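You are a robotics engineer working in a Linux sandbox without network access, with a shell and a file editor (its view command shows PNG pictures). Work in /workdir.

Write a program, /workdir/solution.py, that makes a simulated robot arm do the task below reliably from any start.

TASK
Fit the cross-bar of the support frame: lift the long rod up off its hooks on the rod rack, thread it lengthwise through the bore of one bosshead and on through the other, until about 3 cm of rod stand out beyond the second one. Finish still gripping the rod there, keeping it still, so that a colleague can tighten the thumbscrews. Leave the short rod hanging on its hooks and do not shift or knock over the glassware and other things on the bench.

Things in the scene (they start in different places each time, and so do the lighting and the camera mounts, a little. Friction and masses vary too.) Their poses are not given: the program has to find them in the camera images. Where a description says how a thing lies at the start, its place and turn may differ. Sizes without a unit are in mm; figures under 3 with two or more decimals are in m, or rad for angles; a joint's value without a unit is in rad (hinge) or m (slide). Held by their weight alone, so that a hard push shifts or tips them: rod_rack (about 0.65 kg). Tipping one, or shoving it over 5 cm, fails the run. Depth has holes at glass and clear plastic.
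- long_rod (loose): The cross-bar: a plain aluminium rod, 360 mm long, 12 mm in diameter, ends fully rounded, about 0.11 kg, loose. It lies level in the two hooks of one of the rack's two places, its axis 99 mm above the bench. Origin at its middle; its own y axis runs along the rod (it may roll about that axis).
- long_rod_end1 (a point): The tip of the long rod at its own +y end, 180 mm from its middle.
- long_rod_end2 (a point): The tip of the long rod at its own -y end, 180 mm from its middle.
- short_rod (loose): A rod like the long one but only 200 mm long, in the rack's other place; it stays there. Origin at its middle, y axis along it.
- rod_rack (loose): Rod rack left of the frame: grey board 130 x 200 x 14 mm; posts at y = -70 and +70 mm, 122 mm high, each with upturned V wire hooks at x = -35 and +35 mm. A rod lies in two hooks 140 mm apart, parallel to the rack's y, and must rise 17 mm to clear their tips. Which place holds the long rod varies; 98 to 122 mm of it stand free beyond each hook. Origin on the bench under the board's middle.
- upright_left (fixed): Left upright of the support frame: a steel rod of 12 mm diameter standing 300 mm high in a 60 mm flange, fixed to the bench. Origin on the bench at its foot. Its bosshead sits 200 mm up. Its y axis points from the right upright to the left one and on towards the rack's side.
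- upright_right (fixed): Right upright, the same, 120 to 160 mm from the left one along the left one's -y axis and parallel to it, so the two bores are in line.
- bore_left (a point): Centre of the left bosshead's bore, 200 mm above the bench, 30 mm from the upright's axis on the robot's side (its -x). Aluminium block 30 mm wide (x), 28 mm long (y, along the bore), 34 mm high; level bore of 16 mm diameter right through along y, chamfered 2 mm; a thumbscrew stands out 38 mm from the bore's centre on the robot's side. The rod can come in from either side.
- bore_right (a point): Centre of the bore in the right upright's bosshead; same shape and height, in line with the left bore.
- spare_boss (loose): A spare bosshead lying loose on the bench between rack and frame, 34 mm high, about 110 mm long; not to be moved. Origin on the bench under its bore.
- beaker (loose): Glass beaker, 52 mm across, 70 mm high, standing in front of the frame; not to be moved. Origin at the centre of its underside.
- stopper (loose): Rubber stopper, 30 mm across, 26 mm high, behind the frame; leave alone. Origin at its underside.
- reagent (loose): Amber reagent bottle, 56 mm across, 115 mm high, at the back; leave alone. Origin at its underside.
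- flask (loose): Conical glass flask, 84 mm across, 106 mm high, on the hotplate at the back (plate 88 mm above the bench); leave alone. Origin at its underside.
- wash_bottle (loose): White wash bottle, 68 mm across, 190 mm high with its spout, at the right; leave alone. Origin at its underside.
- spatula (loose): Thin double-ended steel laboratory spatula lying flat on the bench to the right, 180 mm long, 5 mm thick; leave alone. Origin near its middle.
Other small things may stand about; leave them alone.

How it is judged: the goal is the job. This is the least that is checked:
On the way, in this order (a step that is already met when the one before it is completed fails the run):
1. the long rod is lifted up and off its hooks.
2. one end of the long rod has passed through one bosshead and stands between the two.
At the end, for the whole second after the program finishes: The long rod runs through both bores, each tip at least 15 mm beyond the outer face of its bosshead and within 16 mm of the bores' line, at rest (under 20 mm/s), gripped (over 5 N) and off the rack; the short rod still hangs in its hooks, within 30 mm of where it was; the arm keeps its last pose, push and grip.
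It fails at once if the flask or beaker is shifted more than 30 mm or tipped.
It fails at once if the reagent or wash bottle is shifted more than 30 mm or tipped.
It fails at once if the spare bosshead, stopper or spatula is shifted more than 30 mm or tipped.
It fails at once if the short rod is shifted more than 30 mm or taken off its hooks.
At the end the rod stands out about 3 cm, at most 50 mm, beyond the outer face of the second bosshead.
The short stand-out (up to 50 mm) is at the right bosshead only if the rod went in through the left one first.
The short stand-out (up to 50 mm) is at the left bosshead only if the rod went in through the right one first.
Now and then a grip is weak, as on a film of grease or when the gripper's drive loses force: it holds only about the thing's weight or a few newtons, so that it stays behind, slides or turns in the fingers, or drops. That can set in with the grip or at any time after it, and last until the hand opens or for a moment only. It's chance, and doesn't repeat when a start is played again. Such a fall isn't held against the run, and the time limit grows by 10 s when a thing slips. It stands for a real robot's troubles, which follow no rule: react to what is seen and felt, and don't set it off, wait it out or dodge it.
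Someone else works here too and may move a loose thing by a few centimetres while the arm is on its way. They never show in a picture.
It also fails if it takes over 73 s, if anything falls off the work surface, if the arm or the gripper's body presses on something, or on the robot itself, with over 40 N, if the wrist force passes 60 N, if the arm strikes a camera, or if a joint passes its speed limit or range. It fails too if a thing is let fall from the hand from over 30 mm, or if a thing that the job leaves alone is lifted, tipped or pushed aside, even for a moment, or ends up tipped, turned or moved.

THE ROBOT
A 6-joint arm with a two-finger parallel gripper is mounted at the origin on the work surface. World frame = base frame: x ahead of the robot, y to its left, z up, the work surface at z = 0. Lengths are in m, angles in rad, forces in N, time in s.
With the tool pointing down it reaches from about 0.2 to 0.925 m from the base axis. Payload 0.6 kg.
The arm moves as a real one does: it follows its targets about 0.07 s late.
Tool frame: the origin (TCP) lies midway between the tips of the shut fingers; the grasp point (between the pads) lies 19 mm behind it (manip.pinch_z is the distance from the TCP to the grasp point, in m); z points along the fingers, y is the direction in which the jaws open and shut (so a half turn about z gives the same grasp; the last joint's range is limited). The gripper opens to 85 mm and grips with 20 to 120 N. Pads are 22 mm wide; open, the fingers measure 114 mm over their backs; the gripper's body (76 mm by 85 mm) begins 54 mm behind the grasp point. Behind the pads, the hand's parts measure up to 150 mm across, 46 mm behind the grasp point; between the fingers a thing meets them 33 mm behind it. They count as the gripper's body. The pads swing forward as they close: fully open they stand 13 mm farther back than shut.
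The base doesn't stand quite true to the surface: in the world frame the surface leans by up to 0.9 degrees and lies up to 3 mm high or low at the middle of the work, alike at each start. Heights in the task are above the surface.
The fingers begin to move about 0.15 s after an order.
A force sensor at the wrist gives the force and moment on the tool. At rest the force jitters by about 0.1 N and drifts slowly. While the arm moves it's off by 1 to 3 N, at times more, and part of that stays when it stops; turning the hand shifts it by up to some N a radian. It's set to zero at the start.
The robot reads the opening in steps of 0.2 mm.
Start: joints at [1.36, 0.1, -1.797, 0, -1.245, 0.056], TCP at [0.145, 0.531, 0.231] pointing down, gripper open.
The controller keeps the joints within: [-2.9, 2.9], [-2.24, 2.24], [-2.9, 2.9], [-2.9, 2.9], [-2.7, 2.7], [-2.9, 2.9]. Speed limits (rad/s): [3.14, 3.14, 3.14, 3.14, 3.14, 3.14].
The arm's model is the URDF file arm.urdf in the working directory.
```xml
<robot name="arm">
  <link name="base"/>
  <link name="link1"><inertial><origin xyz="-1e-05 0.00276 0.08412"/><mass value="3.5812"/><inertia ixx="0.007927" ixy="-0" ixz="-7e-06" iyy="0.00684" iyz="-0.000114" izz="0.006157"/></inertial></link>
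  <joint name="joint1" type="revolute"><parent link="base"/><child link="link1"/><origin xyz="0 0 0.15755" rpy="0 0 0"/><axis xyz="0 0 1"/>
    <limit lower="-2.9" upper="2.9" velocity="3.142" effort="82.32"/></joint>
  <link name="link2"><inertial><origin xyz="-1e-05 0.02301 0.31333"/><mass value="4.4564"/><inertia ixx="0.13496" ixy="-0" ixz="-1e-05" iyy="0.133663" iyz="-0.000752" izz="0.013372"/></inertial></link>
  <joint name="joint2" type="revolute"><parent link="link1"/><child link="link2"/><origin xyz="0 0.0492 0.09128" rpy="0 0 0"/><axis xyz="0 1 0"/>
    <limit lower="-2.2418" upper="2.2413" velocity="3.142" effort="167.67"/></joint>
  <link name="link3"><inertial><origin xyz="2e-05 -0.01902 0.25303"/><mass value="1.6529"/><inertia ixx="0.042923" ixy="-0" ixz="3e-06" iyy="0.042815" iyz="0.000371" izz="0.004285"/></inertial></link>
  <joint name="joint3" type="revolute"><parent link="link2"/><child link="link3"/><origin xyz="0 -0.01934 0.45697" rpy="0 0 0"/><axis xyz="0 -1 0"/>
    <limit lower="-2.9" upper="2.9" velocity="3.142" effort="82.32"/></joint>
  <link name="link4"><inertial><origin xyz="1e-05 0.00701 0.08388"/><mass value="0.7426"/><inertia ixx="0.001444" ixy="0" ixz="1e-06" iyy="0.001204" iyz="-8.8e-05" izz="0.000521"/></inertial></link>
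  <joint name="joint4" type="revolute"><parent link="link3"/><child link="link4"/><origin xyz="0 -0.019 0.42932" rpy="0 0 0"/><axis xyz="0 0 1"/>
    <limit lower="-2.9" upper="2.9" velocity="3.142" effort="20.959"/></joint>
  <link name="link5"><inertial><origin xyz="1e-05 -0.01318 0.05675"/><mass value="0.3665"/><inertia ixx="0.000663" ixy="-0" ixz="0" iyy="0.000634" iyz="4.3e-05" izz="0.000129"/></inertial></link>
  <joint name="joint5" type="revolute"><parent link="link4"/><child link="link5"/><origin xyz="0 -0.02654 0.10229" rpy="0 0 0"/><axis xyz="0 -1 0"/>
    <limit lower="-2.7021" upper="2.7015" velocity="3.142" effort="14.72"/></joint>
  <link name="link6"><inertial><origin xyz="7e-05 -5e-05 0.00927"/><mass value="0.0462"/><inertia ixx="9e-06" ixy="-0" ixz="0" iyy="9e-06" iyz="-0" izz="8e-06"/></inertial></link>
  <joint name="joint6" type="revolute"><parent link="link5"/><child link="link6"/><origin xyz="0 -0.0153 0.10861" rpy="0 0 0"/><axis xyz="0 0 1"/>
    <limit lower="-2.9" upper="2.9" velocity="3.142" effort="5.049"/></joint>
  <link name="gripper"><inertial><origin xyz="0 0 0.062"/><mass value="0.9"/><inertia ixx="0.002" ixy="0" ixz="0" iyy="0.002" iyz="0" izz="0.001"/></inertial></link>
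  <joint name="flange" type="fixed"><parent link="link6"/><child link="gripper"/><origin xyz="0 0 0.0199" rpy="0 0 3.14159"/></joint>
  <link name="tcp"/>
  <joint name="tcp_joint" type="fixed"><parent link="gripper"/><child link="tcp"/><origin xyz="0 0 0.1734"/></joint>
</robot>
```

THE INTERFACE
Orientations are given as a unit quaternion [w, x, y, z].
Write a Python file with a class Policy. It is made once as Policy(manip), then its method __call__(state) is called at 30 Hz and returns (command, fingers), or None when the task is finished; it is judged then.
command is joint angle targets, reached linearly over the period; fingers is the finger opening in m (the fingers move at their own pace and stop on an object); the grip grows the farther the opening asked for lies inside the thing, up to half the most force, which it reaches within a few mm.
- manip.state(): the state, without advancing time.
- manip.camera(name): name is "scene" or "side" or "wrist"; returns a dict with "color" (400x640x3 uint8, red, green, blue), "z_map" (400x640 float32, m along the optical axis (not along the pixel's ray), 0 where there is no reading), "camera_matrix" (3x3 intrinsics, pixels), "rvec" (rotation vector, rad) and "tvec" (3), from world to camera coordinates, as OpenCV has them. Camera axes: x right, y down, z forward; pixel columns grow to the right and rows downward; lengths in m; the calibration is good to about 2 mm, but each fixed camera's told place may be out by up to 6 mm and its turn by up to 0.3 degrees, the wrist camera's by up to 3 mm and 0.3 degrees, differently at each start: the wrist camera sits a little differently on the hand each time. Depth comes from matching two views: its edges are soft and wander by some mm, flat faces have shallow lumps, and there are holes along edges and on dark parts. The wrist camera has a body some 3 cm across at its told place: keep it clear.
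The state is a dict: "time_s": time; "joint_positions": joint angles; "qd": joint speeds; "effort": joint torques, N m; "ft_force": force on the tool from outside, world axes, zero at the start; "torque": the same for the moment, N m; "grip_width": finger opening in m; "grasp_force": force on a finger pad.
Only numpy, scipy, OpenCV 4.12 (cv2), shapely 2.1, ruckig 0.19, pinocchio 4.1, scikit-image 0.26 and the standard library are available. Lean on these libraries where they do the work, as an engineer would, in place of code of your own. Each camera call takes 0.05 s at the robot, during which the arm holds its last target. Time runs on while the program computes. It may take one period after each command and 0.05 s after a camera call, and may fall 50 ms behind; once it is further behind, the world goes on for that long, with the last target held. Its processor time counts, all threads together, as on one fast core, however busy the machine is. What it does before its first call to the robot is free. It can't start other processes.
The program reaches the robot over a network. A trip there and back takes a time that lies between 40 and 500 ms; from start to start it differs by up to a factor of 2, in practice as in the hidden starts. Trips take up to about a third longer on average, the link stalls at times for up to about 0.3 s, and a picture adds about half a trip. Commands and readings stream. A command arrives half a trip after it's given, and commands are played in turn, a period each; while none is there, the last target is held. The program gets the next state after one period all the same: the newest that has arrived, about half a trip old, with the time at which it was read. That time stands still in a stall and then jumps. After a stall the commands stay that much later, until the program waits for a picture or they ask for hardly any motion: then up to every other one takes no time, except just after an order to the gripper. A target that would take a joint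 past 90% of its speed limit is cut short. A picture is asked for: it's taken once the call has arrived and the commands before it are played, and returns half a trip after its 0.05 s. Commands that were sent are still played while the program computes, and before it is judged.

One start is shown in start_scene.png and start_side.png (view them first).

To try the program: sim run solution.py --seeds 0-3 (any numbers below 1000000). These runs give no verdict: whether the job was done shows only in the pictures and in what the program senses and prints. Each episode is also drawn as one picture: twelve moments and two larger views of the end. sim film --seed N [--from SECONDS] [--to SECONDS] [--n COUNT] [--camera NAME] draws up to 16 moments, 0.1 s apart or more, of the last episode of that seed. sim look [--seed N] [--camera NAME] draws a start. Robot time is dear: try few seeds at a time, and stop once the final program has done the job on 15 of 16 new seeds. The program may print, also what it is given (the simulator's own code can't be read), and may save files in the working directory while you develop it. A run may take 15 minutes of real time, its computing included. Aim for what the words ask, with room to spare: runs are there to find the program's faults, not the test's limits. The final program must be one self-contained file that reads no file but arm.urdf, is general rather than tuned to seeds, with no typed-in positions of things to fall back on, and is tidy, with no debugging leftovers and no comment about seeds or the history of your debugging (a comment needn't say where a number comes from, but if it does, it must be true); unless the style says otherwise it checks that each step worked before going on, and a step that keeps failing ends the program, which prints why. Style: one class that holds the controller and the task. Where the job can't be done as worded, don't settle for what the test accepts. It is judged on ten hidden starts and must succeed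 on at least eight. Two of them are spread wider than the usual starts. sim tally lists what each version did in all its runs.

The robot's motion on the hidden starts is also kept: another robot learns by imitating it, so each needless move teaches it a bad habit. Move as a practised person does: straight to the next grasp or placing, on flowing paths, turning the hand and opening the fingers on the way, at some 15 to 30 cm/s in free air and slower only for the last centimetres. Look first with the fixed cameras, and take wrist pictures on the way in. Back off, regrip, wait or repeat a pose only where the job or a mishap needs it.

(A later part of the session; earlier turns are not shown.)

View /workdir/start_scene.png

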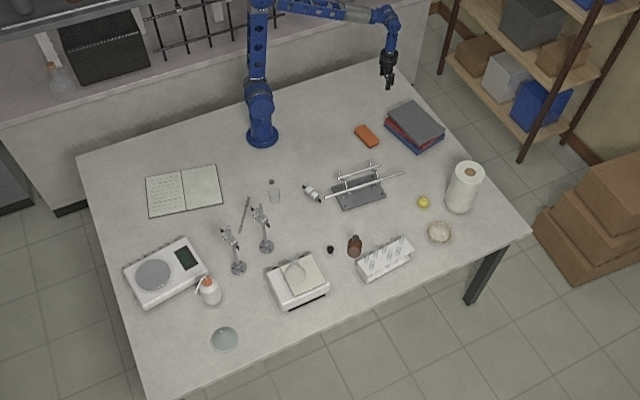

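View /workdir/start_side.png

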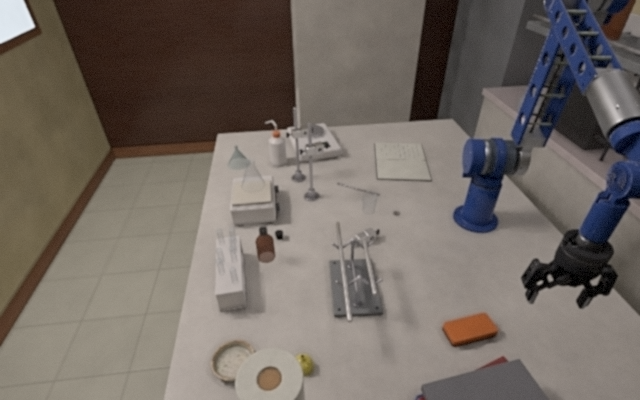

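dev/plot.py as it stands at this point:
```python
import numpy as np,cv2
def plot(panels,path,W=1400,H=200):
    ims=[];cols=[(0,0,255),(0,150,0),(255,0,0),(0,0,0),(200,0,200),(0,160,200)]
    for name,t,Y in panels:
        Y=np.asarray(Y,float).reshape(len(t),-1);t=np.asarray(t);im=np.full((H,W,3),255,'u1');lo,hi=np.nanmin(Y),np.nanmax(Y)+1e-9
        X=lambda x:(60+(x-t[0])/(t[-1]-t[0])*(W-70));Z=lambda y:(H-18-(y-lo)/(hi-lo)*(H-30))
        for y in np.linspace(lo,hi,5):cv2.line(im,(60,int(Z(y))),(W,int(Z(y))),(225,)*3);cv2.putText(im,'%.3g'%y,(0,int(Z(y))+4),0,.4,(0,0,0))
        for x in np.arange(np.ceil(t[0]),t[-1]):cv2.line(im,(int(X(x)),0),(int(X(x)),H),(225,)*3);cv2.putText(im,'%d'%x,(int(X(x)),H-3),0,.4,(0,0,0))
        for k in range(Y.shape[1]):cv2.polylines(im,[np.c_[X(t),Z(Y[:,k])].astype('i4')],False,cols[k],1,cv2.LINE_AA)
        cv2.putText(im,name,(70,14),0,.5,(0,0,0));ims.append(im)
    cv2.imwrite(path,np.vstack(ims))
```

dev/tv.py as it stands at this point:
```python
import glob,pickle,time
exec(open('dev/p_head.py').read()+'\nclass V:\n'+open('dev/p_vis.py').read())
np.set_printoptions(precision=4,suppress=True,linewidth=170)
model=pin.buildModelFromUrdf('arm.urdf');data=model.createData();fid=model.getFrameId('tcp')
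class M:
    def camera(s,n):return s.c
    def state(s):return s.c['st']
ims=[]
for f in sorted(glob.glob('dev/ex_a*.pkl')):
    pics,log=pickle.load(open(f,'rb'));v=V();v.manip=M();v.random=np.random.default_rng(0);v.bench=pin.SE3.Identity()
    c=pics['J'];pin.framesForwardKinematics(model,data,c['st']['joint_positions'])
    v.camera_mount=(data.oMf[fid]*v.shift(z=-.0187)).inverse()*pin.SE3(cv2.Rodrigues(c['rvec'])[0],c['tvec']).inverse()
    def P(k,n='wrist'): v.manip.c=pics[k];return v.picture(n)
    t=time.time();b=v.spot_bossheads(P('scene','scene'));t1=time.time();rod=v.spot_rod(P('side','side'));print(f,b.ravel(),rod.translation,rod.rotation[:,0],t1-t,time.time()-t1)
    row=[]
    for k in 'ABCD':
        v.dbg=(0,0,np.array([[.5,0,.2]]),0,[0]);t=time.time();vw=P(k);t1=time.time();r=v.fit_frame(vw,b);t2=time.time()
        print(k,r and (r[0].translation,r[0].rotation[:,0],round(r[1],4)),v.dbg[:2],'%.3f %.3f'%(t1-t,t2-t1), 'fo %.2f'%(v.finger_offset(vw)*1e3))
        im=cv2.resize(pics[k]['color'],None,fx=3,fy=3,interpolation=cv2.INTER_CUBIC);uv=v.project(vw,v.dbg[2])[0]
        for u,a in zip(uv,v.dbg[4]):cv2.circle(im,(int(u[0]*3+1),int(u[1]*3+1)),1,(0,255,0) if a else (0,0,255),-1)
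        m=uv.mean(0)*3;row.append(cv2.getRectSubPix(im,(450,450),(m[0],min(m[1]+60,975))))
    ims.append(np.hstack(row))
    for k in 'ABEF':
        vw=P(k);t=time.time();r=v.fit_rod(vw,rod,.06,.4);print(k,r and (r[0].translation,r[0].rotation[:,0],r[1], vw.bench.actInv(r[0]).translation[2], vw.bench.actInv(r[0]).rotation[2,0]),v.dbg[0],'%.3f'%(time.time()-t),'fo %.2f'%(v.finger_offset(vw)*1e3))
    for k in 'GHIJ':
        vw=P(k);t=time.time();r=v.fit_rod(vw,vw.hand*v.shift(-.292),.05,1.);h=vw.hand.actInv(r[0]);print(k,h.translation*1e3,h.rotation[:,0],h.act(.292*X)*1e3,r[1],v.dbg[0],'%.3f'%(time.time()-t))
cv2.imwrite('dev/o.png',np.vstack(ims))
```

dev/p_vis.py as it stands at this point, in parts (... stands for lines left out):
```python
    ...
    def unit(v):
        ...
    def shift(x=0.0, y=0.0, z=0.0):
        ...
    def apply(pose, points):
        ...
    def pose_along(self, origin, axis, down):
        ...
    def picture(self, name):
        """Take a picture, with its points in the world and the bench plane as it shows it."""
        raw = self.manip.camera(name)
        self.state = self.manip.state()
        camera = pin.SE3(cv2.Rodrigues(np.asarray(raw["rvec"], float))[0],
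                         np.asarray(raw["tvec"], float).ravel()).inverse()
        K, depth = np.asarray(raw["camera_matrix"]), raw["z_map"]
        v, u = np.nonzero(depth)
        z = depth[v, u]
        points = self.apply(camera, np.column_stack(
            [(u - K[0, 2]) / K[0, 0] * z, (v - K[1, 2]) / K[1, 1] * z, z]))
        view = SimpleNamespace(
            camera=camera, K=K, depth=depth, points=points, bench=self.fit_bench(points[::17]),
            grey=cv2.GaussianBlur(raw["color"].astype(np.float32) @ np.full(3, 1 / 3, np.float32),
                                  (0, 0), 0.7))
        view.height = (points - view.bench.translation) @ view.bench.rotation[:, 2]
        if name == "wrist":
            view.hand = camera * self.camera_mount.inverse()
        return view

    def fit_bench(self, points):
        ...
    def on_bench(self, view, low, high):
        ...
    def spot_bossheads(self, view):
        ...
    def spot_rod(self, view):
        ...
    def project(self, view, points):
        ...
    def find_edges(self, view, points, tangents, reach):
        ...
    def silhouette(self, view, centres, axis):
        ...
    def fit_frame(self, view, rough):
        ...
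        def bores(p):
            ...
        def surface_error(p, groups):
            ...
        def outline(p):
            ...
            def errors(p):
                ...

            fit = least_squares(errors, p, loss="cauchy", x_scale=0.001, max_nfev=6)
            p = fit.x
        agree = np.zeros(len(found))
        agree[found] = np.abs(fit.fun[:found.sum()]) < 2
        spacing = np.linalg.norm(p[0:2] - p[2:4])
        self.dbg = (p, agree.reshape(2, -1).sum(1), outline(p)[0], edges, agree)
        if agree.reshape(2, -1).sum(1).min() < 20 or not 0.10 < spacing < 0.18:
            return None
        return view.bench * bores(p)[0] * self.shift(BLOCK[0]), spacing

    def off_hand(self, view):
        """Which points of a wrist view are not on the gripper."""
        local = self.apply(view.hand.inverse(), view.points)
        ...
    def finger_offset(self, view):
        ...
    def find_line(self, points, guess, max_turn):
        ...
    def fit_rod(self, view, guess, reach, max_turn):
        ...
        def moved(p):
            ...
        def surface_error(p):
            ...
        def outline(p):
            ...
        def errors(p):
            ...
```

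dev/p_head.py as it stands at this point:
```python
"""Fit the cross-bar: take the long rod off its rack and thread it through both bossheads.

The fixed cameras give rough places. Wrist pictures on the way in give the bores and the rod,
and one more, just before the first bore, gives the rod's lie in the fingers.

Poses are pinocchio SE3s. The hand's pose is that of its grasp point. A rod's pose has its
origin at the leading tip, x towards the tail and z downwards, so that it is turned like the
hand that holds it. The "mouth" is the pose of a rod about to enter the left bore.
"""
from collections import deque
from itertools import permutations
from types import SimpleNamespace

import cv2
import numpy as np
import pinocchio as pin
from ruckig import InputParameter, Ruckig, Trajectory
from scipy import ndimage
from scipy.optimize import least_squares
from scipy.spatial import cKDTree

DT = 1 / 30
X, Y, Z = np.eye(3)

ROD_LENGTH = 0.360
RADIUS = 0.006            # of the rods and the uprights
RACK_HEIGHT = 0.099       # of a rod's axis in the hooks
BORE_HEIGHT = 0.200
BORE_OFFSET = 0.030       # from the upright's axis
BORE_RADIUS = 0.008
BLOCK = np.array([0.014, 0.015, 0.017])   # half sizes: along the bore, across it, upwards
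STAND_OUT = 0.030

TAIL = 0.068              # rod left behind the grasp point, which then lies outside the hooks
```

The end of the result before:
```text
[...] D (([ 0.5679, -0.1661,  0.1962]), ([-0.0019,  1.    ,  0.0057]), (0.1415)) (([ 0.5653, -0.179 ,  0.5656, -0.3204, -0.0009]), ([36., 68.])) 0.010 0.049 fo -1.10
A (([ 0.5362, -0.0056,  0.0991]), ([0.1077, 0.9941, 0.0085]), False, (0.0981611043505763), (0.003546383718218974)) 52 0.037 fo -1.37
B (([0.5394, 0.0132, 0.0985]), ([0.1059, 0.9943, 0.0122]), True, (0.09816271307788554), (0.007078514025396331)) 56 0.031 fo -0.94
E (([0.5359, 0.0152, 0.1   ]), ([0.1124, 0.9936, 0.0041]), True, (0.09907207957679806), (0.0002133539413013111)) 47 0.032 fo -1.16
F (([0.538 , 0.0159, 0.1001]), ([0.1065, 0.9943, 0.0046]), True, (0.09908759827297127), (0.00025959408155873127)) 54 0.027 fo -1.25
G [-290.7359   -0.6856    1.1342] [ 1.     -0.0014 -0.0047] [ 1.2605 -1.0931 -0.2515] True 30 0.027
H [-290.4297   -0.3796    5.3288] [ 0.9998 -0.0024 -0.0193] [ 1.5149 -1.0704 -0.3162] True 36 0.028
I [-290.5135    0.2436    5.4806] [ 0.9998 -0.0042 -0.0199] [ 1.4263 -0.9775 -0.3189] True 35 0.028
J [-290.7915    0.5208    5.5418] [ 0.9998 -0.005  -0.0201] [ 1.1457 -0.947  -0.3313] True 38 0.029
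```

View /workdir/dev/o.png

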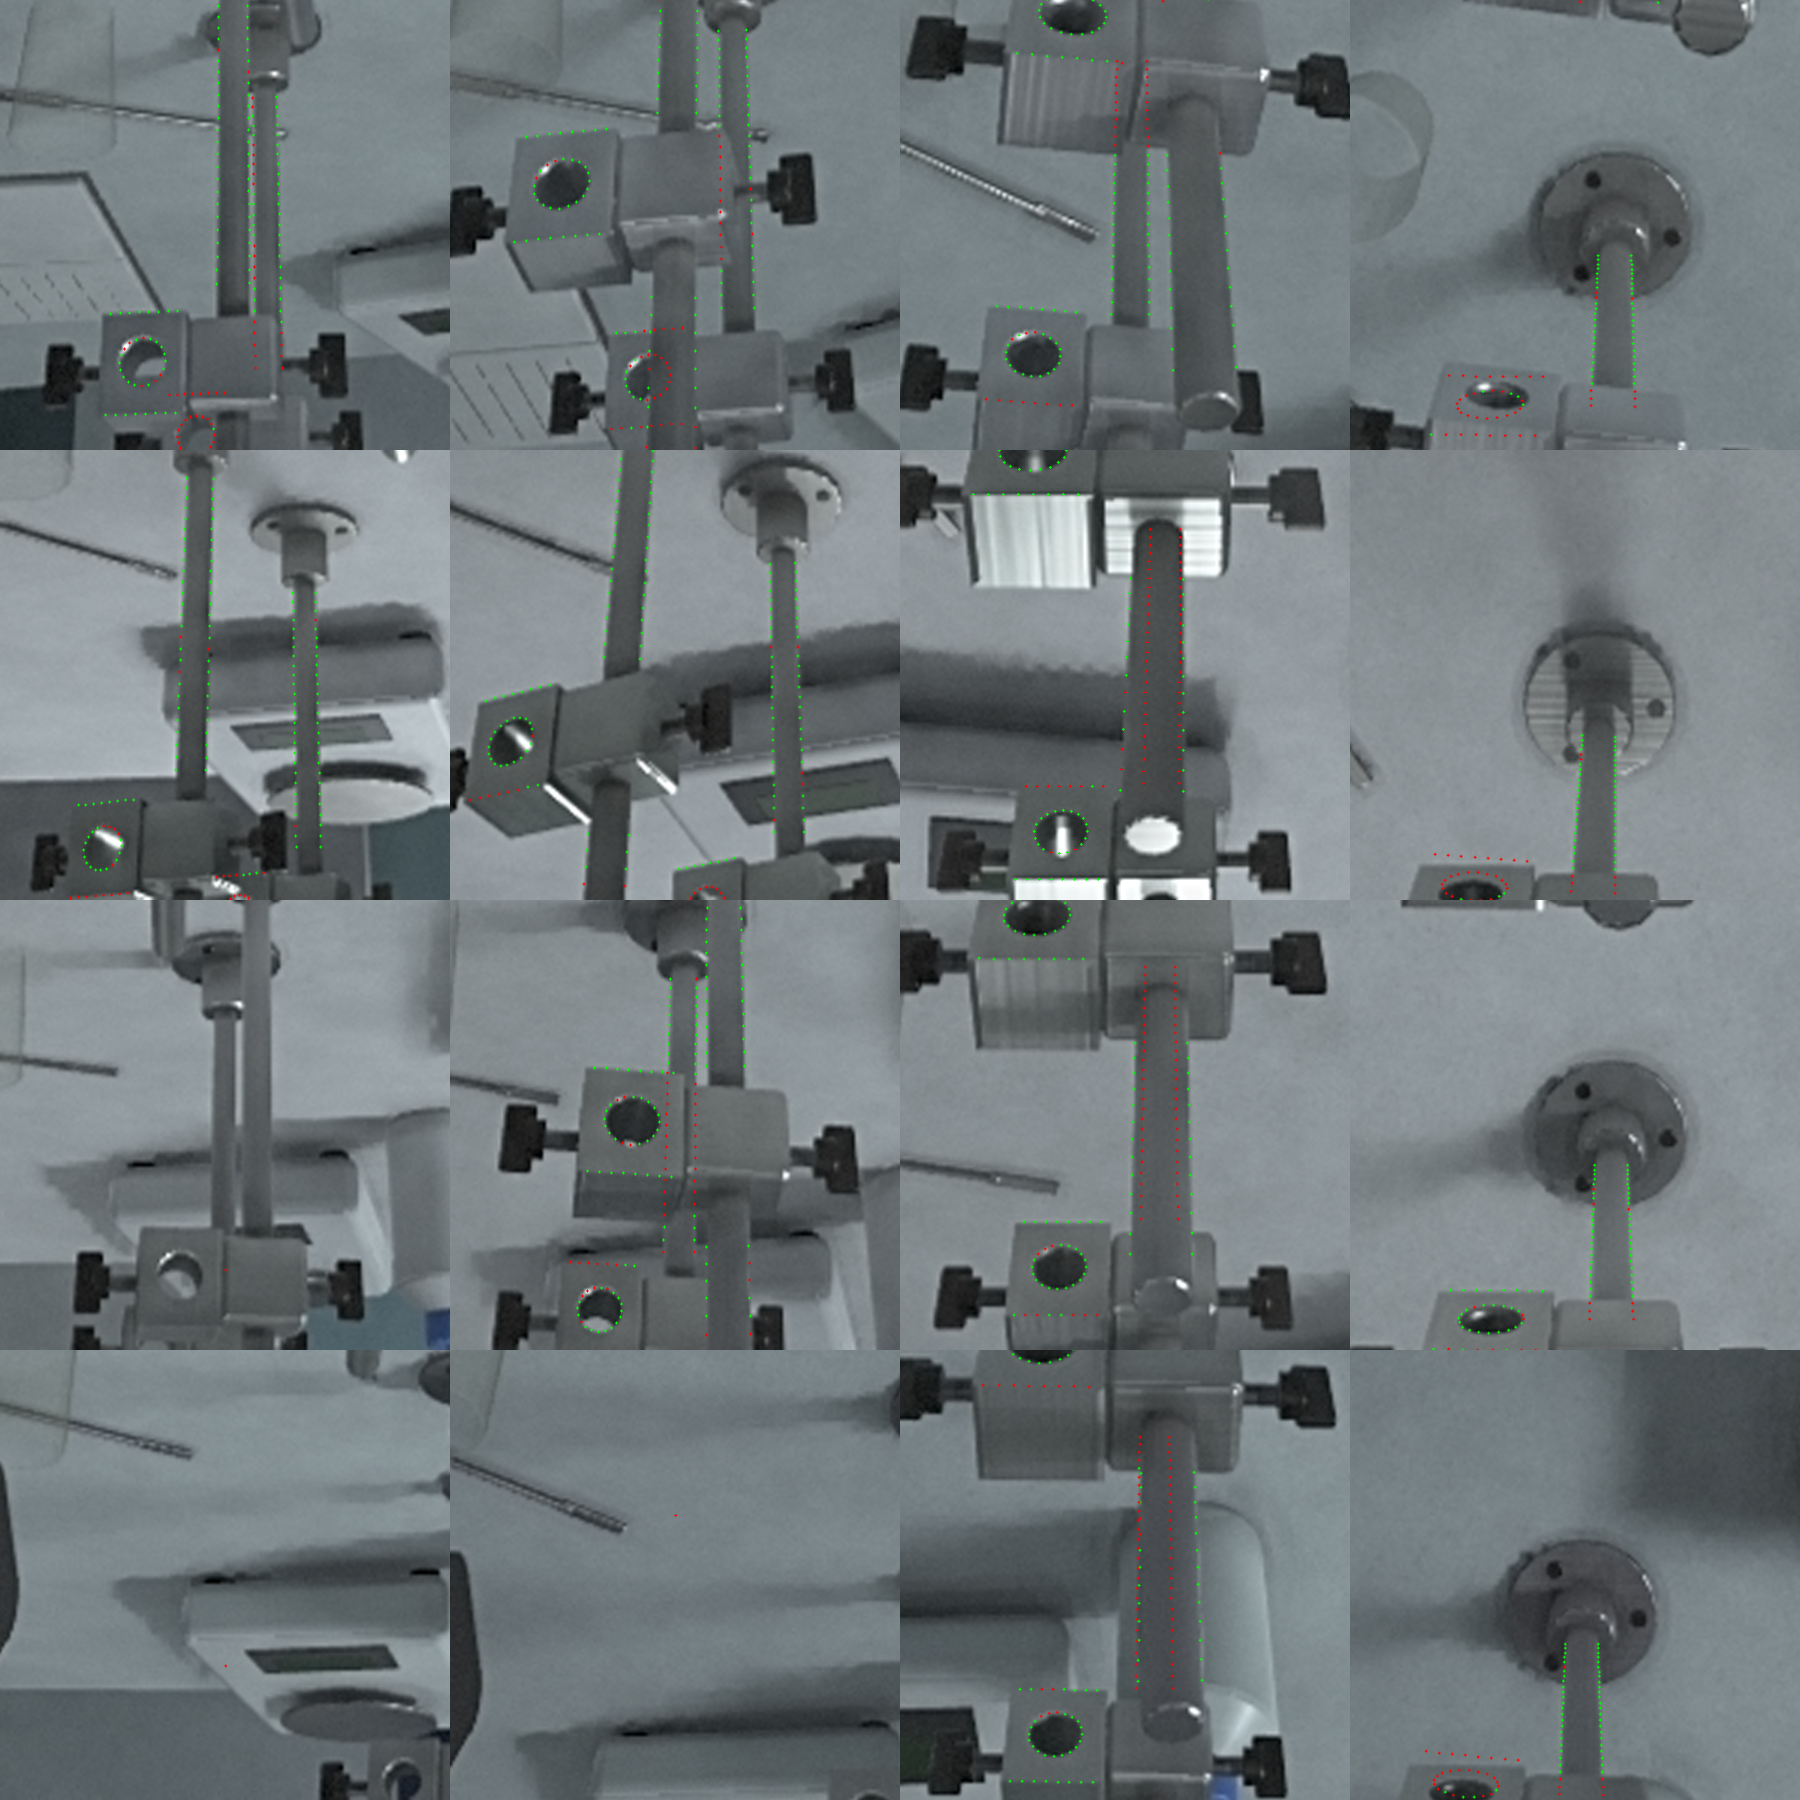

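```bash
cd /workdir; cat >> dev/p_head.py <<'E'
OPEN = 0.040              # finger opening around the rod; clears the rack's post
HOVER = 0.075             # height above the grasp for the last look
RUN_UP = 0.035            # tip's distance from the first bore for the look at the held rod
EYE_HEIGHT = 0.43         # from here the left bosshead does not hide the right one

TRAVEL, CARRY, SLIDE, CREEP = 0.28, 0.20, 0.10, 0.025   # speeds
TURN_RADIUS = 0.25        # path length that a radian of turning counts for

HAND_MOMENT = 0.069       # kg m, the hand's mass times its lever on the wrist sensor
ROD_WEIGHT = 0.11 * 9.81
FIRM = 20.0               # least pad force of a sound grip


class Policy:
    def __init__(self, manip):
        self.manip = manip
        self.model = pin.buildModelFromUrdf("arm.urdf")
        self.data = self.model.createData()
        self.grasp_frame = self.model.addFrame(self.grasp_point(manip.pinch_z))
        self.data = self.model.createData()
        self.random = np.random.default_rng(0)
        self.state = manip.state()
        self.q = np.array(self.state["joint_positions"])
        self.hand = self.forward(self.q)         # commanded pose of the grasp point
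        self.fingers = 0.085
        self.bench = pin.SE3.Identity()
        self.felt = deque(maxlen=8)              # the newest readings of the wrist sensor
        self.steps = self.task()

    def __call__(self, state):
        self.feel(state)
        try:
            next(self.steps)
        except StopIteration:
            return None
        except RuntimeError as reason:
            print("Giving up:", reason)
            return None
        return self.q.copy(), self.fingers

E
cat > dev/p_task.py <<'E'
    # ---------------------------------------------------------------------- task

    def task(self):
        rod = yield from self.survey()
        yield from self.pick(rod)
        yield from self.carry()
        yield from self.thread()

    def survey(self):
        """Find the frame and the rod: roughly with the fixed cameras, closely on the way in."""
        for _ in range(3):
            scene, side = self.picture("scene"), self.picture("side")
            rough, rod = self.spot_bossheads(scene), self.spot_rod(side)
            if rough is not None and rod is not None:
                break
        else:
            raise RuntimeError("the fixed cameras do not show the frame and the long rod")
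        self.bench = side.bench
        target = np.r_[rough.mean(0), BORE_HEIGHT]
        eye = np.r_[rod.act((ROD_LENGTH + 0.04) * X)[:2], EYE_HEIGHT] - 0.04 * X
        for aside in (0.0, -0.08, 0.08):
            yield from self.glide([self.looking(eye + aside * X, target)], TRAVEL)
            view = self.picture("wrist")
            frame = self.fit_frame(view, rough)
            if frame is not None:
                break
        else:
            raise RuntimeError("the wrist camera cannot make out the bossheads")
        self.mouth, self.spacing = frame
        self.off_centre = self.finger_offset(view)
        seen = self.fit_rod(view, rod, 0.06, 0.4)
        return seen[0] if seen else rod

    def looking(self, eye, target):
        """The hand's pose that puts the camera at eye, with target seen between the fingers."""
        ahead = self.unit(target - eye)
        across = self.unit(np.cross(Z, ahead))
        turn = np.column_stack([across, np.cross(ahead, across), ahead]) @ pin.exp3(np.array([0.18, 0.06, 0]))
        return pin.SE3(turn, eye) * CAMERA_MOUNT.inverse()

    def grasp_on(self, rod):
        return rod * self.shift(ROD_LENGTH - TAIL, -self.off_centre)

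    def pick(self, rod):
        self.fingers = OPEN
        yield from self.glide([self.grasp_on(rod) * self.shift(0.01, z=-HOVER)], TRAVEL)
        view = self.picture("wrist")
        rod, _ = self.fit_rod(view, rod, 0.07, 0.4)
        self.tare = self.felt[-1]
        grasp = self.grasp_on(rod)
        yield from self.glide([grasp * self.shift(z=-0.035), grasp], CARRY)
        self.fingers = 0.0
        for _ in range(45):
            yield
            if self.state["grasp_force"] > 2 * FIRM:
                break
        self.held = grasp.actInv(rod)

    def carry(self):
        goal = self.mouth * self.shift(RUN_UP) * self.held.inverse()
        top = self.shift(z=goal.translation[2] - self.hand.translation[2]) * self.hand
        yield from self.glide([top, goal], CARRY)
        view = self.picture("wrist")
        rod, _ = self.fit_rod(view, view.hand * self.held, 0.05, 1.0)
        self.held = view.hand.actInv(rod)
        self.level_mouth(view)

    def level_mouth(self, view):
        """Set the mouth's height and slope by the bench as it shows in view."""
        mouth = view.bench.actInv(self.mouth)
        self.mouth = view.bench * self.pose_along(
            np.r_[mouth.translation[:2], BORE_HEIGHT], np.r_[mouth.rotation[:2, 0], 0], -Z)

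    def depth(self):
        """How far the tip is past the left bosshead's outer face."""
        return -self.mouth.actInv(self.hand * self.held).translation[0]

    def hand_at(self, depth, y=0.0, z=0.0):
        return self.mouth * self.shift(-depth, y, z) * self.held.inverse()

    def thread(self):
        def speed():
            gap = min(abs(self.depth() - face) for face in (0.0, self.spacing))
            return np.interp(gap, [0.008, 0.035], [CREEP, SLIDE])

        end = self.spacing + 2 * BLOCK[0] + STAND_OUT
        yield from self.glide([self.hand_at(-0.012), self.hand_at(end)], speed, corner=0.008)

    # ---------------------------------------------------------------- controller

    def grasp_point(self, pinch):
        tcp = self.model.frames[self.model.getFrameId("tcp")]
        return pin.Frame("grasp", tcp.parentJoint, tcp.placement * self.shift(z=-pinch), pin.FrameType.OP_FRAME)

    def forward(self, q):
        pin.framesForwardKinematics(self.model, self.data, q)
        return self.data.oMf[self.grasp_frame].copy()

    def command(self, pose):
        """Set the joint targets for a hand pose close to the present one."""
        q = self.q.copy()
        for _ in range(10):
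            error = pin.log6(self.forward(q).actInv(pose)).vector
            if np.abs(error).max() < 1e-6:
                break
            J = pin.computeFrameJacobian(self.model, self.data, q, self.grasp_frame)
            q += np.linalg.solve(J.T @ J + 1e-6 * np.eye(6), J.T @ error)
        in_range = np.all(np.abs(q) < self.model.upperPositionLimit - 0.03)
        if not in_range or np.abs(error).max() > 1e-3 or np.abs(q - self.q).max() > 2.7 * DT:
            raise RuntimeError("the path leads out of the arm's reach")
        self.q, self.hand = q, pose

    def glide(self, poses, speed, stop=None, corner=0.07):
        """Move the hand smoothly through poses, rounding the corners.

        speed is a number or a function. The hand brakes early if stop() turns true.
        Returns whether it arrived.
        """
        start = self.hand.rotation.copy()
        knots = np.array([np.r_[pose.translation, TURN_RADIUS * pin.log3(pose.rotation @ start.T)]
                          for pose in [self.hand] + poses])
        u = np.linspace(0, 1, 60)[:, None]
        path = [knots[:1]]
        for i in range(1, len(knots) - 1):
            ends = []
            for j in (i - 1, i + 1):
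                leg = knots[j] - knots[i]
                share = 0.9 if j in (0, len(knots) - 1) else 0.5
                ends.append(knots[i] + leg * min(share, corner / (np.linalg.norm(leg) + 1e-9)))
            path.append((1 - u) ** 2 * ends[0] + 2 * u * (1 - u) * knots[i] + u ** 2 * ends[1])
        path = np.vstack(path + [knots[-1:]])
        distance = np.r_[0, np.cumsum(np.linalg.norm(np.diff(path, axis=0), axis=1))]

        timing, request, step = Ruckig(1, DT), InputParameter(1), OutputParameter(1)
        request.target_position = [distance[-1]]
        request.max_acceleration, request.max_jerk = [0.6], [4.0]
        result, arrived = Result.Working, True
        while result == Result.Working:
            request.max_velocity = [speed() if callable(speed) else speed]
            if arrived and stop is not None and stop():
                arrived = False
                request.control_interface = ControlInterface.Velocity
                request.max_acceleration, request.max_jerk = [1.5], [25.0]
            result = timing.update(request, step)
            step.pass_to_input(request)
            point = np.array([np.interp(step.new_position[0], distance, column) for column in path.T])
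            self.command(pin.SE3(pin.exp3(point[3:] / TURN_RADIUS) @ start, point[:3]))
            yield
        return arrived

    def feel(self, state):
        """Keep the wrist sensor's reading, in hand axes, less the hand's own weight and inertia."""
        self.state = state
        q, time = np.asarray(state["joint_positions"]), state["time_s"]
        if self.felt and time <= self.felt[-1].time:
            return
        turn = self.forward(q).rotation
        J = pin.computeFrameJacobian(self.model, self.data, q, self.grasp_frame, pin.LOCAL_WORLD_ALIGNED)
        velocity = J[:3] @ state["qd"]
        acceleration = np.zeros(3)
        if self.felt:
            acceleration = (velocity - self.felt[-1].velocity) / max(time - self.felt[-1].time, DT)
        own = HAND_MOMENT * np.cross(turn[:, 2], -9.81 * Z - acceleration)
        self.felt.append(SimpleNamespace(
            time=time, velocity=velocity, jolt=np.linalg.norm(acceleration),
            force=turn.T @ state["ft_force"], moment=turn.T @ (state["torque"] - own)))

E
sed -i 's/from ruckig import InputParameter, Ruckig, Trajectory/from ruckig import ControlInterface, InputParameter, OutputParameter, Result, Ruckig/' dev/p_head.py
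python - <<'E'
import re
s=open('dev/p_vis.py').read()
s=s.replace("camera * self.camera_mount.inverse()","camera * CAMERA_MOUNT.inverse()")
s=s.replace("        self.state = self.manip.state()\n","        self.feel(self.manip.state())\n")
s=s.replace(".sum(1).min() < 20",".sum(1).min() < 12")
open('dev/p_vis.py','w').write(s)
s=open('dev/p_head.py').read()
s=s.replace("TAIL = 0.068","""# The wrist camera's told pose on the hand.
CAMERA_MOUNT = pin.SE3(pin.exp3(-0.3131 * Y) @ pin.exp3(np.pi / 2 * Z), np.array([0.0783, 0.0104, -0.1234]))

TAIL = 0.068""")
s=s.replace("        self.data = self.model.createData()\n        self.grasp","        self.grasp")
open('dev/p_head.py','w').write(s)
E
cat > dev/wrap.py <<'E'

import pickle as _pk, os as _os
np.set_printoptions(precision=4,suppress=True,linewidth=170)
_P=Policy
class Dev(_P):
    def __init__(s,m):
        s.log=[];s.pics=[];s.tag='';cam=m.camera
        class M:
            pinch_z=m.pinch_z
            def state(_):return m.state()
            def camera(_,n):
                c=cam(n);s.pics.append((n,c,m.state()));return c
        super().__init__(M())
    def __call__(s,st):
        r=super().__call__(st)
        f=s.felt[-1]
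        s.log.append(dict(st,hand=s.hand.homogeneous.copy(),tag=s.tag,moment=f.moment,force=f.force,jolt=f.jolt,fingers=s.fingers,depth=s.depth() if hasattr(s,'held') else np.nan))
        if r is None:
            name='%04d'%(abs(s.pics[0][1]['tvec'][0])*1e6%1e4);print('log',name)
            _pk.dump((s.pics,s.log),open(f'/workdir/dev/run_{name}.pkl','wb'))
        return r
    def wait_(s,t):
        for _ in range(int(t/DT)):yield
Policy=Dev
E
cat > dev/probe.py <<'E'
class Probe(Dev):
    def task(s):
        rod=yield from s.survey();print('t',s.state['time_s'],'mouth',s.mouth.translation,s.mouth.rotation[:,0],s.spacing,s.dbg)
        m0=s.mouth.copy()
        yield from s.pick(rod);print('t',s.state['time_s'],'close moment',s.felt[-1].moment)
        yield from s.carry();print('t',s.state['time_s'],'held',s.held.translation,'mouth dz',(s.mouth.translation-m0.translation)*1e3)
        yield from s.wait_(.3);b=np.mean([f.moment for f in s.felt],0)
        yield from s.glide([s.hand_at(-.012),s.hand_at(.022)],.02,corner=.008)
        for ax,k in((1,2),(2,1)):
            r=[]
            for o in (-6,-4.5,4.5,6):
                d=np.zeros(3);d[ax]=o*1e-3
                yield from s.glide([s.hand_at(.022,d[1],d[2])],.03);yield from s.wait_(.55)
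                r.append((np.mean([f.moment for f in s.felt],0)-b)[k])
            r=np.array(r);kk=max(abs(r[1]-r[0]),abs(r[3]-r[2]))/1.5
            print('axis',ax,r,'stiff/mm %.4f'%kk,'contacts %.2f %.2f'%(-6+abs(r[0])/kk,6-abs(r[3])/kk),'centre %.2f'%((abs(r[0])-abs(r[3]))/kk/2))
        yield from s.glide([s.hand_at(.022)],.03)
        end=s.spacing+.058
        yield from s.glide([s.hand_at(end)],lambda:np.interp(abs(s.depth()-s.spacing),[.008,.035],[CREEP,SLIDE]))
        yield from s.wait_(.4);print('end',s.felt[-1].moment-b)
Policy=Probe
E
cat > dev/mk.sh <<'E'
cd /workdir; cat dev/p_head.py dev/p_task.py dev/p_vis.py > dev/full.py; cat dev/full.py dev/wrap.py $1 > dev/try.py
E
sh dev/mk.sh dev/probe.py; python -c "
exec(open('dev/full.py').read());print(CAMERA_MOUNT)"; sim run dev/try.py --seeds 4-7
```

```text
  R =
5.82554e-17   -0.951383   -0.308009
          1 6.12323e-17           0
1.88601e-17   -0.308009    0.951383
  p =  0.0783  0.0104 -0.1234

seed 4: ran (24.58 s, 0.24 s of it while the program computed)
  peaks (forces smoothed over 0.04 s; joint_speed as a share of its limit): {'wrist_N': 1.98, 'joint_speed': 0.21}
  printed:
    t 3.3667 mouth [ 0.5082 -0.1215  0.1984] [0.1676 0.9859 0.0049] 0.1448972027585662 (np.int64(58), np.float64(-0.09545338983616848), np.float64(0.09599611837147332))
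    t 6.9917 close moment [-0.0793 -0.0049 -0.086 ]
    t 8.6417 held [-0.2911  0.0001  0.0082] mouth dz [-0.0043  0.002  -0.3606]
    axis 1 [-0.1783 -0.053   0.2445  0.3345] stiff/mm 0.0835 contacts -3.87 2.00 centre -0.93
    axis 2 [ 0.1351  0.0986 -0.0762 -0.1019] stiff/mm 0.0243 contacts -0.44 1.81 centre 0.68
    end [-0.0088 -0.0022 -0.0037]
    log 2617
seed 5: ran (23.94 s, 0.23 s of it while the program computed)
  peaks (forces smoothed over 0.04 s; joint_speed as a share of its limit): {'wrist_N': 2.08, 'joint_speed': 0.21}
  printed:
    t 3.4583 mouth [ 0.5837 -0.0202  0.1974] [0.0666 0.9978 0.0073] 0.14520720671335144 (np.int64(59), np.float64(-0.10664473735565894), np.float64(0.10659770454349332))
    t 6.7917 close moment [-0.1431 -0.0371 -0.0403]
    t 8.0417 held [-0.291  -0.0002  0.0063] mouth dz [ 0.0074 -0.0053  0.7684]
    axis 1 [-0.1983 -0.0678  0.2285  0.3286] stiff/mm 0.0870 contacts -3.72 2.22 centre -0.75
    axis 2 [ 0.1867  0.1574 -0.0037 -0.0503] stiff/mm 0.0311 contacts 0.01 4.38 centre 2.20
    end [-0.0049  0.0528 -0.0116]
    log 1487
seed 6: ran (25.09 s, 0.22 s of it while the program computed)
  peaks (forces smoothed over 0.04 s; joint_speed as a share of its limit): {'wrist_N': 2.07, 'joint_speed': 0.22}
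  printed:
    t 3.075 mouth [ 0.5839 -0.2     0.2011] [0.0199 0.9998 0.0079] 0.13407155190804615 (np.int64(58), np.float64(-0.07831332143272503), np.float64(0.07244336797970652))
    t 6.625 close moment [-0.0323 -0.0146  0.0001]
    t 9.2833 held [-0.2913 -0.0006  0.005 ] mouth dz [-0.0095  0.0042 -0.7735]
    axis 1 [-0.2992 -0.1723  0.1242  0.2061] stiff/mm 0.0846 contacts -2.46 3.56 centre 0.55
    axis 2 [ 0.1353  0.1047 -0.0625 -0.1087] stiff/mm 0.0308 contacts -1.61 2.47 centre 0.43
    end [-0.036   0.0288 -0.036 ]
    log 8505
seed 7: ran (24.27 s, 0.23 s of it while the program computed)
  peaks (forces smoothed over 0.04 s; joint_speed as a share of its limit): {'wrist_N': 2.31, 'joint_speed': 0.25}
  printed:
    t 3.3083 mouth [0.4266 0.0213 0.2027] [0.0921 0.9957 0.0025] 0.1251719783713712 (np.int64(58), np.float64(-0.10717505527214757), np.float64(0.09439320075545468))
    t 6.8167 close moment [ 0.143  -0.0079  0.0376]
    t 8.6083 held [-0.2917 -0.0017  0.0054] mouth dz [ 0.002  -0.0008  0.2188]
    axis 1 [-0.1882 -0.0779  0.2113  0.296 ] stiff/mm 0.0736 contacts -3.44 1.98 centre -0.73
    axis 2 [ 0.1588  0.0866 -0.069  -0.0912] stiff/mm 0.0482 contacts -2.70 4.11 centre 0.70
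    end [-0.0082  0.016   0.0099]
    log 2310
seed 4 drawn, picture: /workdir/pics/film_12_4.png
seed 5 drawn, picture: /workdir/pics/film_12_5.png
seed 6 drawn, picture: /workdir/pics/film_12_6.png
seed 7 drawn, picture: /workdir/pics/film_12_7.png
4 run
```

```bash
cd /workdir; cat > dev/pl.py <<'E'
import pickle,sys,numpy as np
from plot import plot
ps=[]
for n in sys.argv[2:]:
    pics,log=pickle.load(open(f'dev/run_{n}.pkl','rb'));t=np.array([l['time_s'] for l in log]);a,b=map(float,sys.argv[1].split(','));k=(t>=a)&(t<=b)
    g=lambda key:np.array([l[key] for l in log])[k]
    ps+=[('moment '+n,t[k],g('moment')),('force',t[k],g('force')),('hand',t[k],np.c_[g('hand')[:,:3,3],g('grasp_force')/100])]
plot(ps,'dev/o.png',H=170)
E
python dev/pl.py 0,10 2617 1487 8505
```

View /workdir/dev/o.png

View /workdir/pics/film_12_6.png

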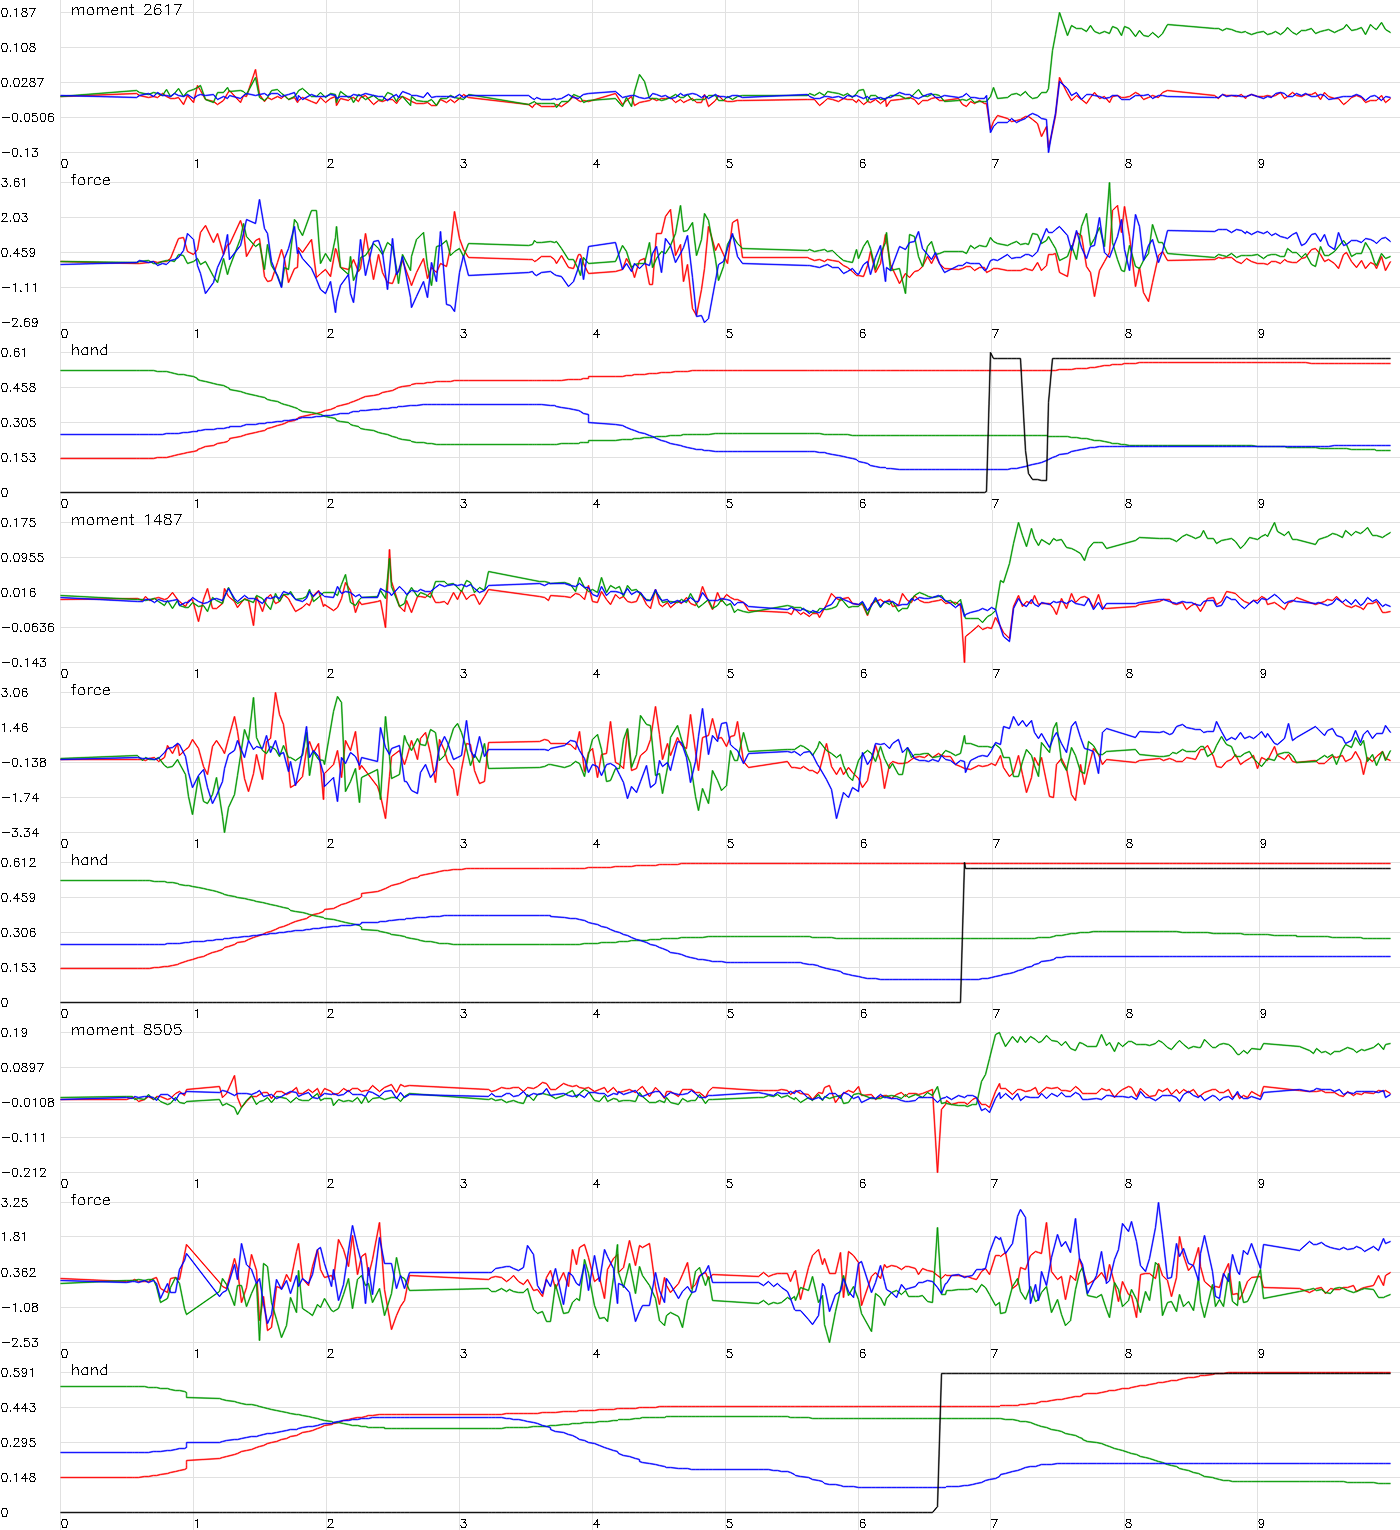

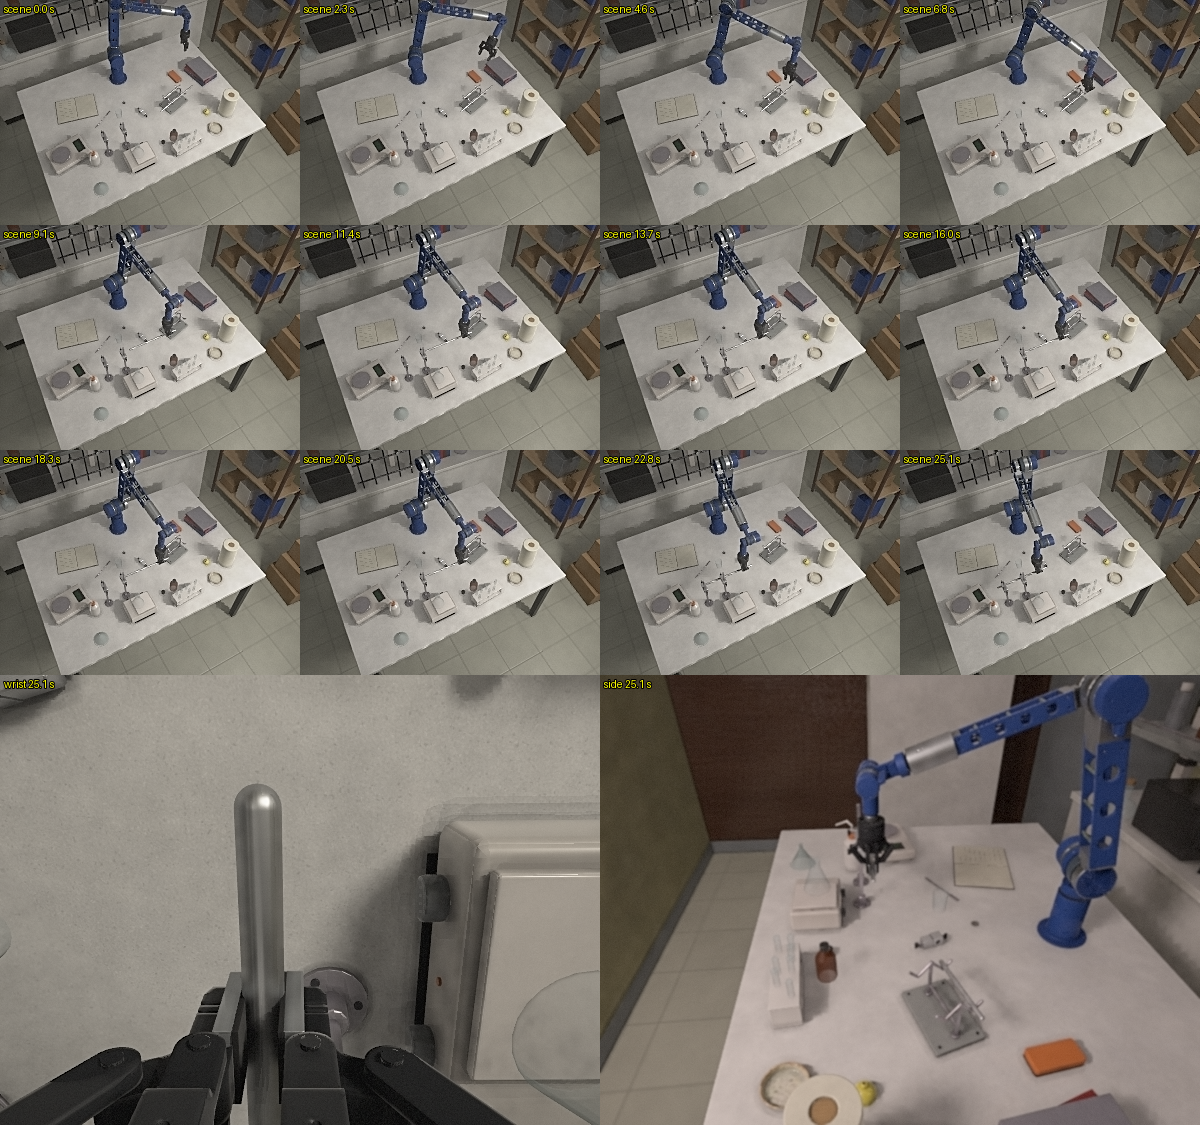

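```bash
cd /workdir; cat > dev/ft.py <<'E'
import glob,pickle
exec(open('dev/full.py').read())
np.set_printoptions(precision=2,suppress=True,linewidth=170)
for f in glob.glob('dev/run_*.pkl'):
    pics,log=pickle.load(open(f,'rb'))
    class M:
        pinch_z=.0187
        def state(s):return s.st
        def camera(s,n):return s.c
    m=M();m.st=log[0];p=Policy(m);out=[]
    for n,m.c,m.st in pics[2:]:
        v=p.picture(n);l=p.apply(v.hand.inverse(),v.points);k=l[(abs(l[:,0])<.02)&(abs(l[:,1])<.06)&(abs(l[:,1])>.011)&(l[:,2]<.03)&(l[:,2]>-.02)]
        fr=k[(abs(k[:,0]-.011)<.004)]
        out+=[np.percentile(fr[:,2],97)*1e3,np.median(fr[:,0])*1e3,v.bench.act(np.array([.5,.2,0]))[2]*1e3]
    print(f,np.array(out))
E
python dev/ft.py
cat > dev/probe2.py <<'E'
class Probe(Dev):
    def task(s):
        rod=yield from s.survey()
        yield from s.pick(rod)
        yield from s.carry()
        b=s.felt[-1].moment
        yield from s.glide([s.hand_at(-.012,.02),s.hand_at(.02,.02)],CREEP,corner=.008,stop=lambda:s.felt[-1].moment[1]-b[1]>.6)
        yield from s.wait_(.6)
        for l in s.log[-30::2]:print(l['time_s'],'%.1f'%(l['depth']*1e3),'%.1f'%(-1e3*s.mouth.actInv(s.forward(l['joint_positions'])*s.held).translation[0]),l['force'],l['moment'])
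Policy=Probe
E
sh dev/mk.sh dev/probe2.py; sim run dev/try.py --seeds 8
```

```text
dev/run_8505.pkl [-0.32 10.02  4.79  9.52 10.13  4.4   8.23  8.44  3.53]
dev/run_1487.pkl [ 3.21 11.83 -0.42 12.33 11.78  0.46 11.74  8.64  0.53]
dev/run_2617.pkl [ 3.35 10.42  1.03 12.86 10.5  -0.1  11.44  7.78 -0.16]
dev/run_2310.pkl [ 0.86 10.12  2.99 10.64 10.09  2.72 11.59  9.91  2.93]
seed 8: ran (13.76 s, 0.21 s of it while the program computed)
  peaks (forces smoothed over 0.04 s; joint_speed as a share of its limit): {'wrist_N': 35.26, 'joint_speed': 0.24}
  printed:
    11.3083 3.1 -5.8 [0.4721 0.567  1.4022] [ 0.006   0.1543 -0.0061]
    11.3917 4.8 -5.1 [0.148  0.6404 1.8323] [-0.0062  0.1505 -0.0104]
    11.4583 6.4 -3.6 [0.2574 0.7403 1.6183] [ 0.0045  0.1414 -0.0046]
    11.5167 8.1 -2.1 [-0.3959  1.0998  1.4932] [ 0.0018  0.1515 -0.0084]
    11.5917 9.8 -0.1 [0.1228 0.9411 0.8755] [ 0.0065  0.1406 -0.0068]
    11.6417 11.3 1.1 [3.1169 0.7587 1.5551] [ 0.0142  0.8053 -0.0165]
    11.7167 11.4 1.4 [11.3353  0.4465  0.9126] [ 0.0189  2.042  -0.0134]
    11.75 11.4 1.4 [14.0522  0.6091  0.6462] [ 0.0301  2.514  -0.0082]
    11.85 11.4 1.6 [22.0831  0.2952  0.517 ] [ 0.0541  3.8841 -0.0039]
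    11.9083 11.4 1.7 [26.4048  0.1759  0.6373] [0.0565 4.6675 0.0035]
    11.975 11.4 1.8 [32.0079  0.49    0.4505] [0.0722 5.5689 0.0128]
    12.0333 11.4 1.9 [35.0802  0.3247  0.7664] [0.0773 6.0891 0.0122]
    12.1083 11.4 1.9 [35.301  -0.0442  0.669 ] [0.0806 6.1184 0.0338]
    12.175 11.4 1.9 [35.1715 -0.183   0.6586] [0.0854 6.1102 0.0453]
    12.25 11.4 1.9 [35.0199 -0.1028  0.7292] [0.0793 6.1055 0.0422]
    log 5949
seed 8 drawn, picture: /workdir/pics/film_13_8.png
1 run
```

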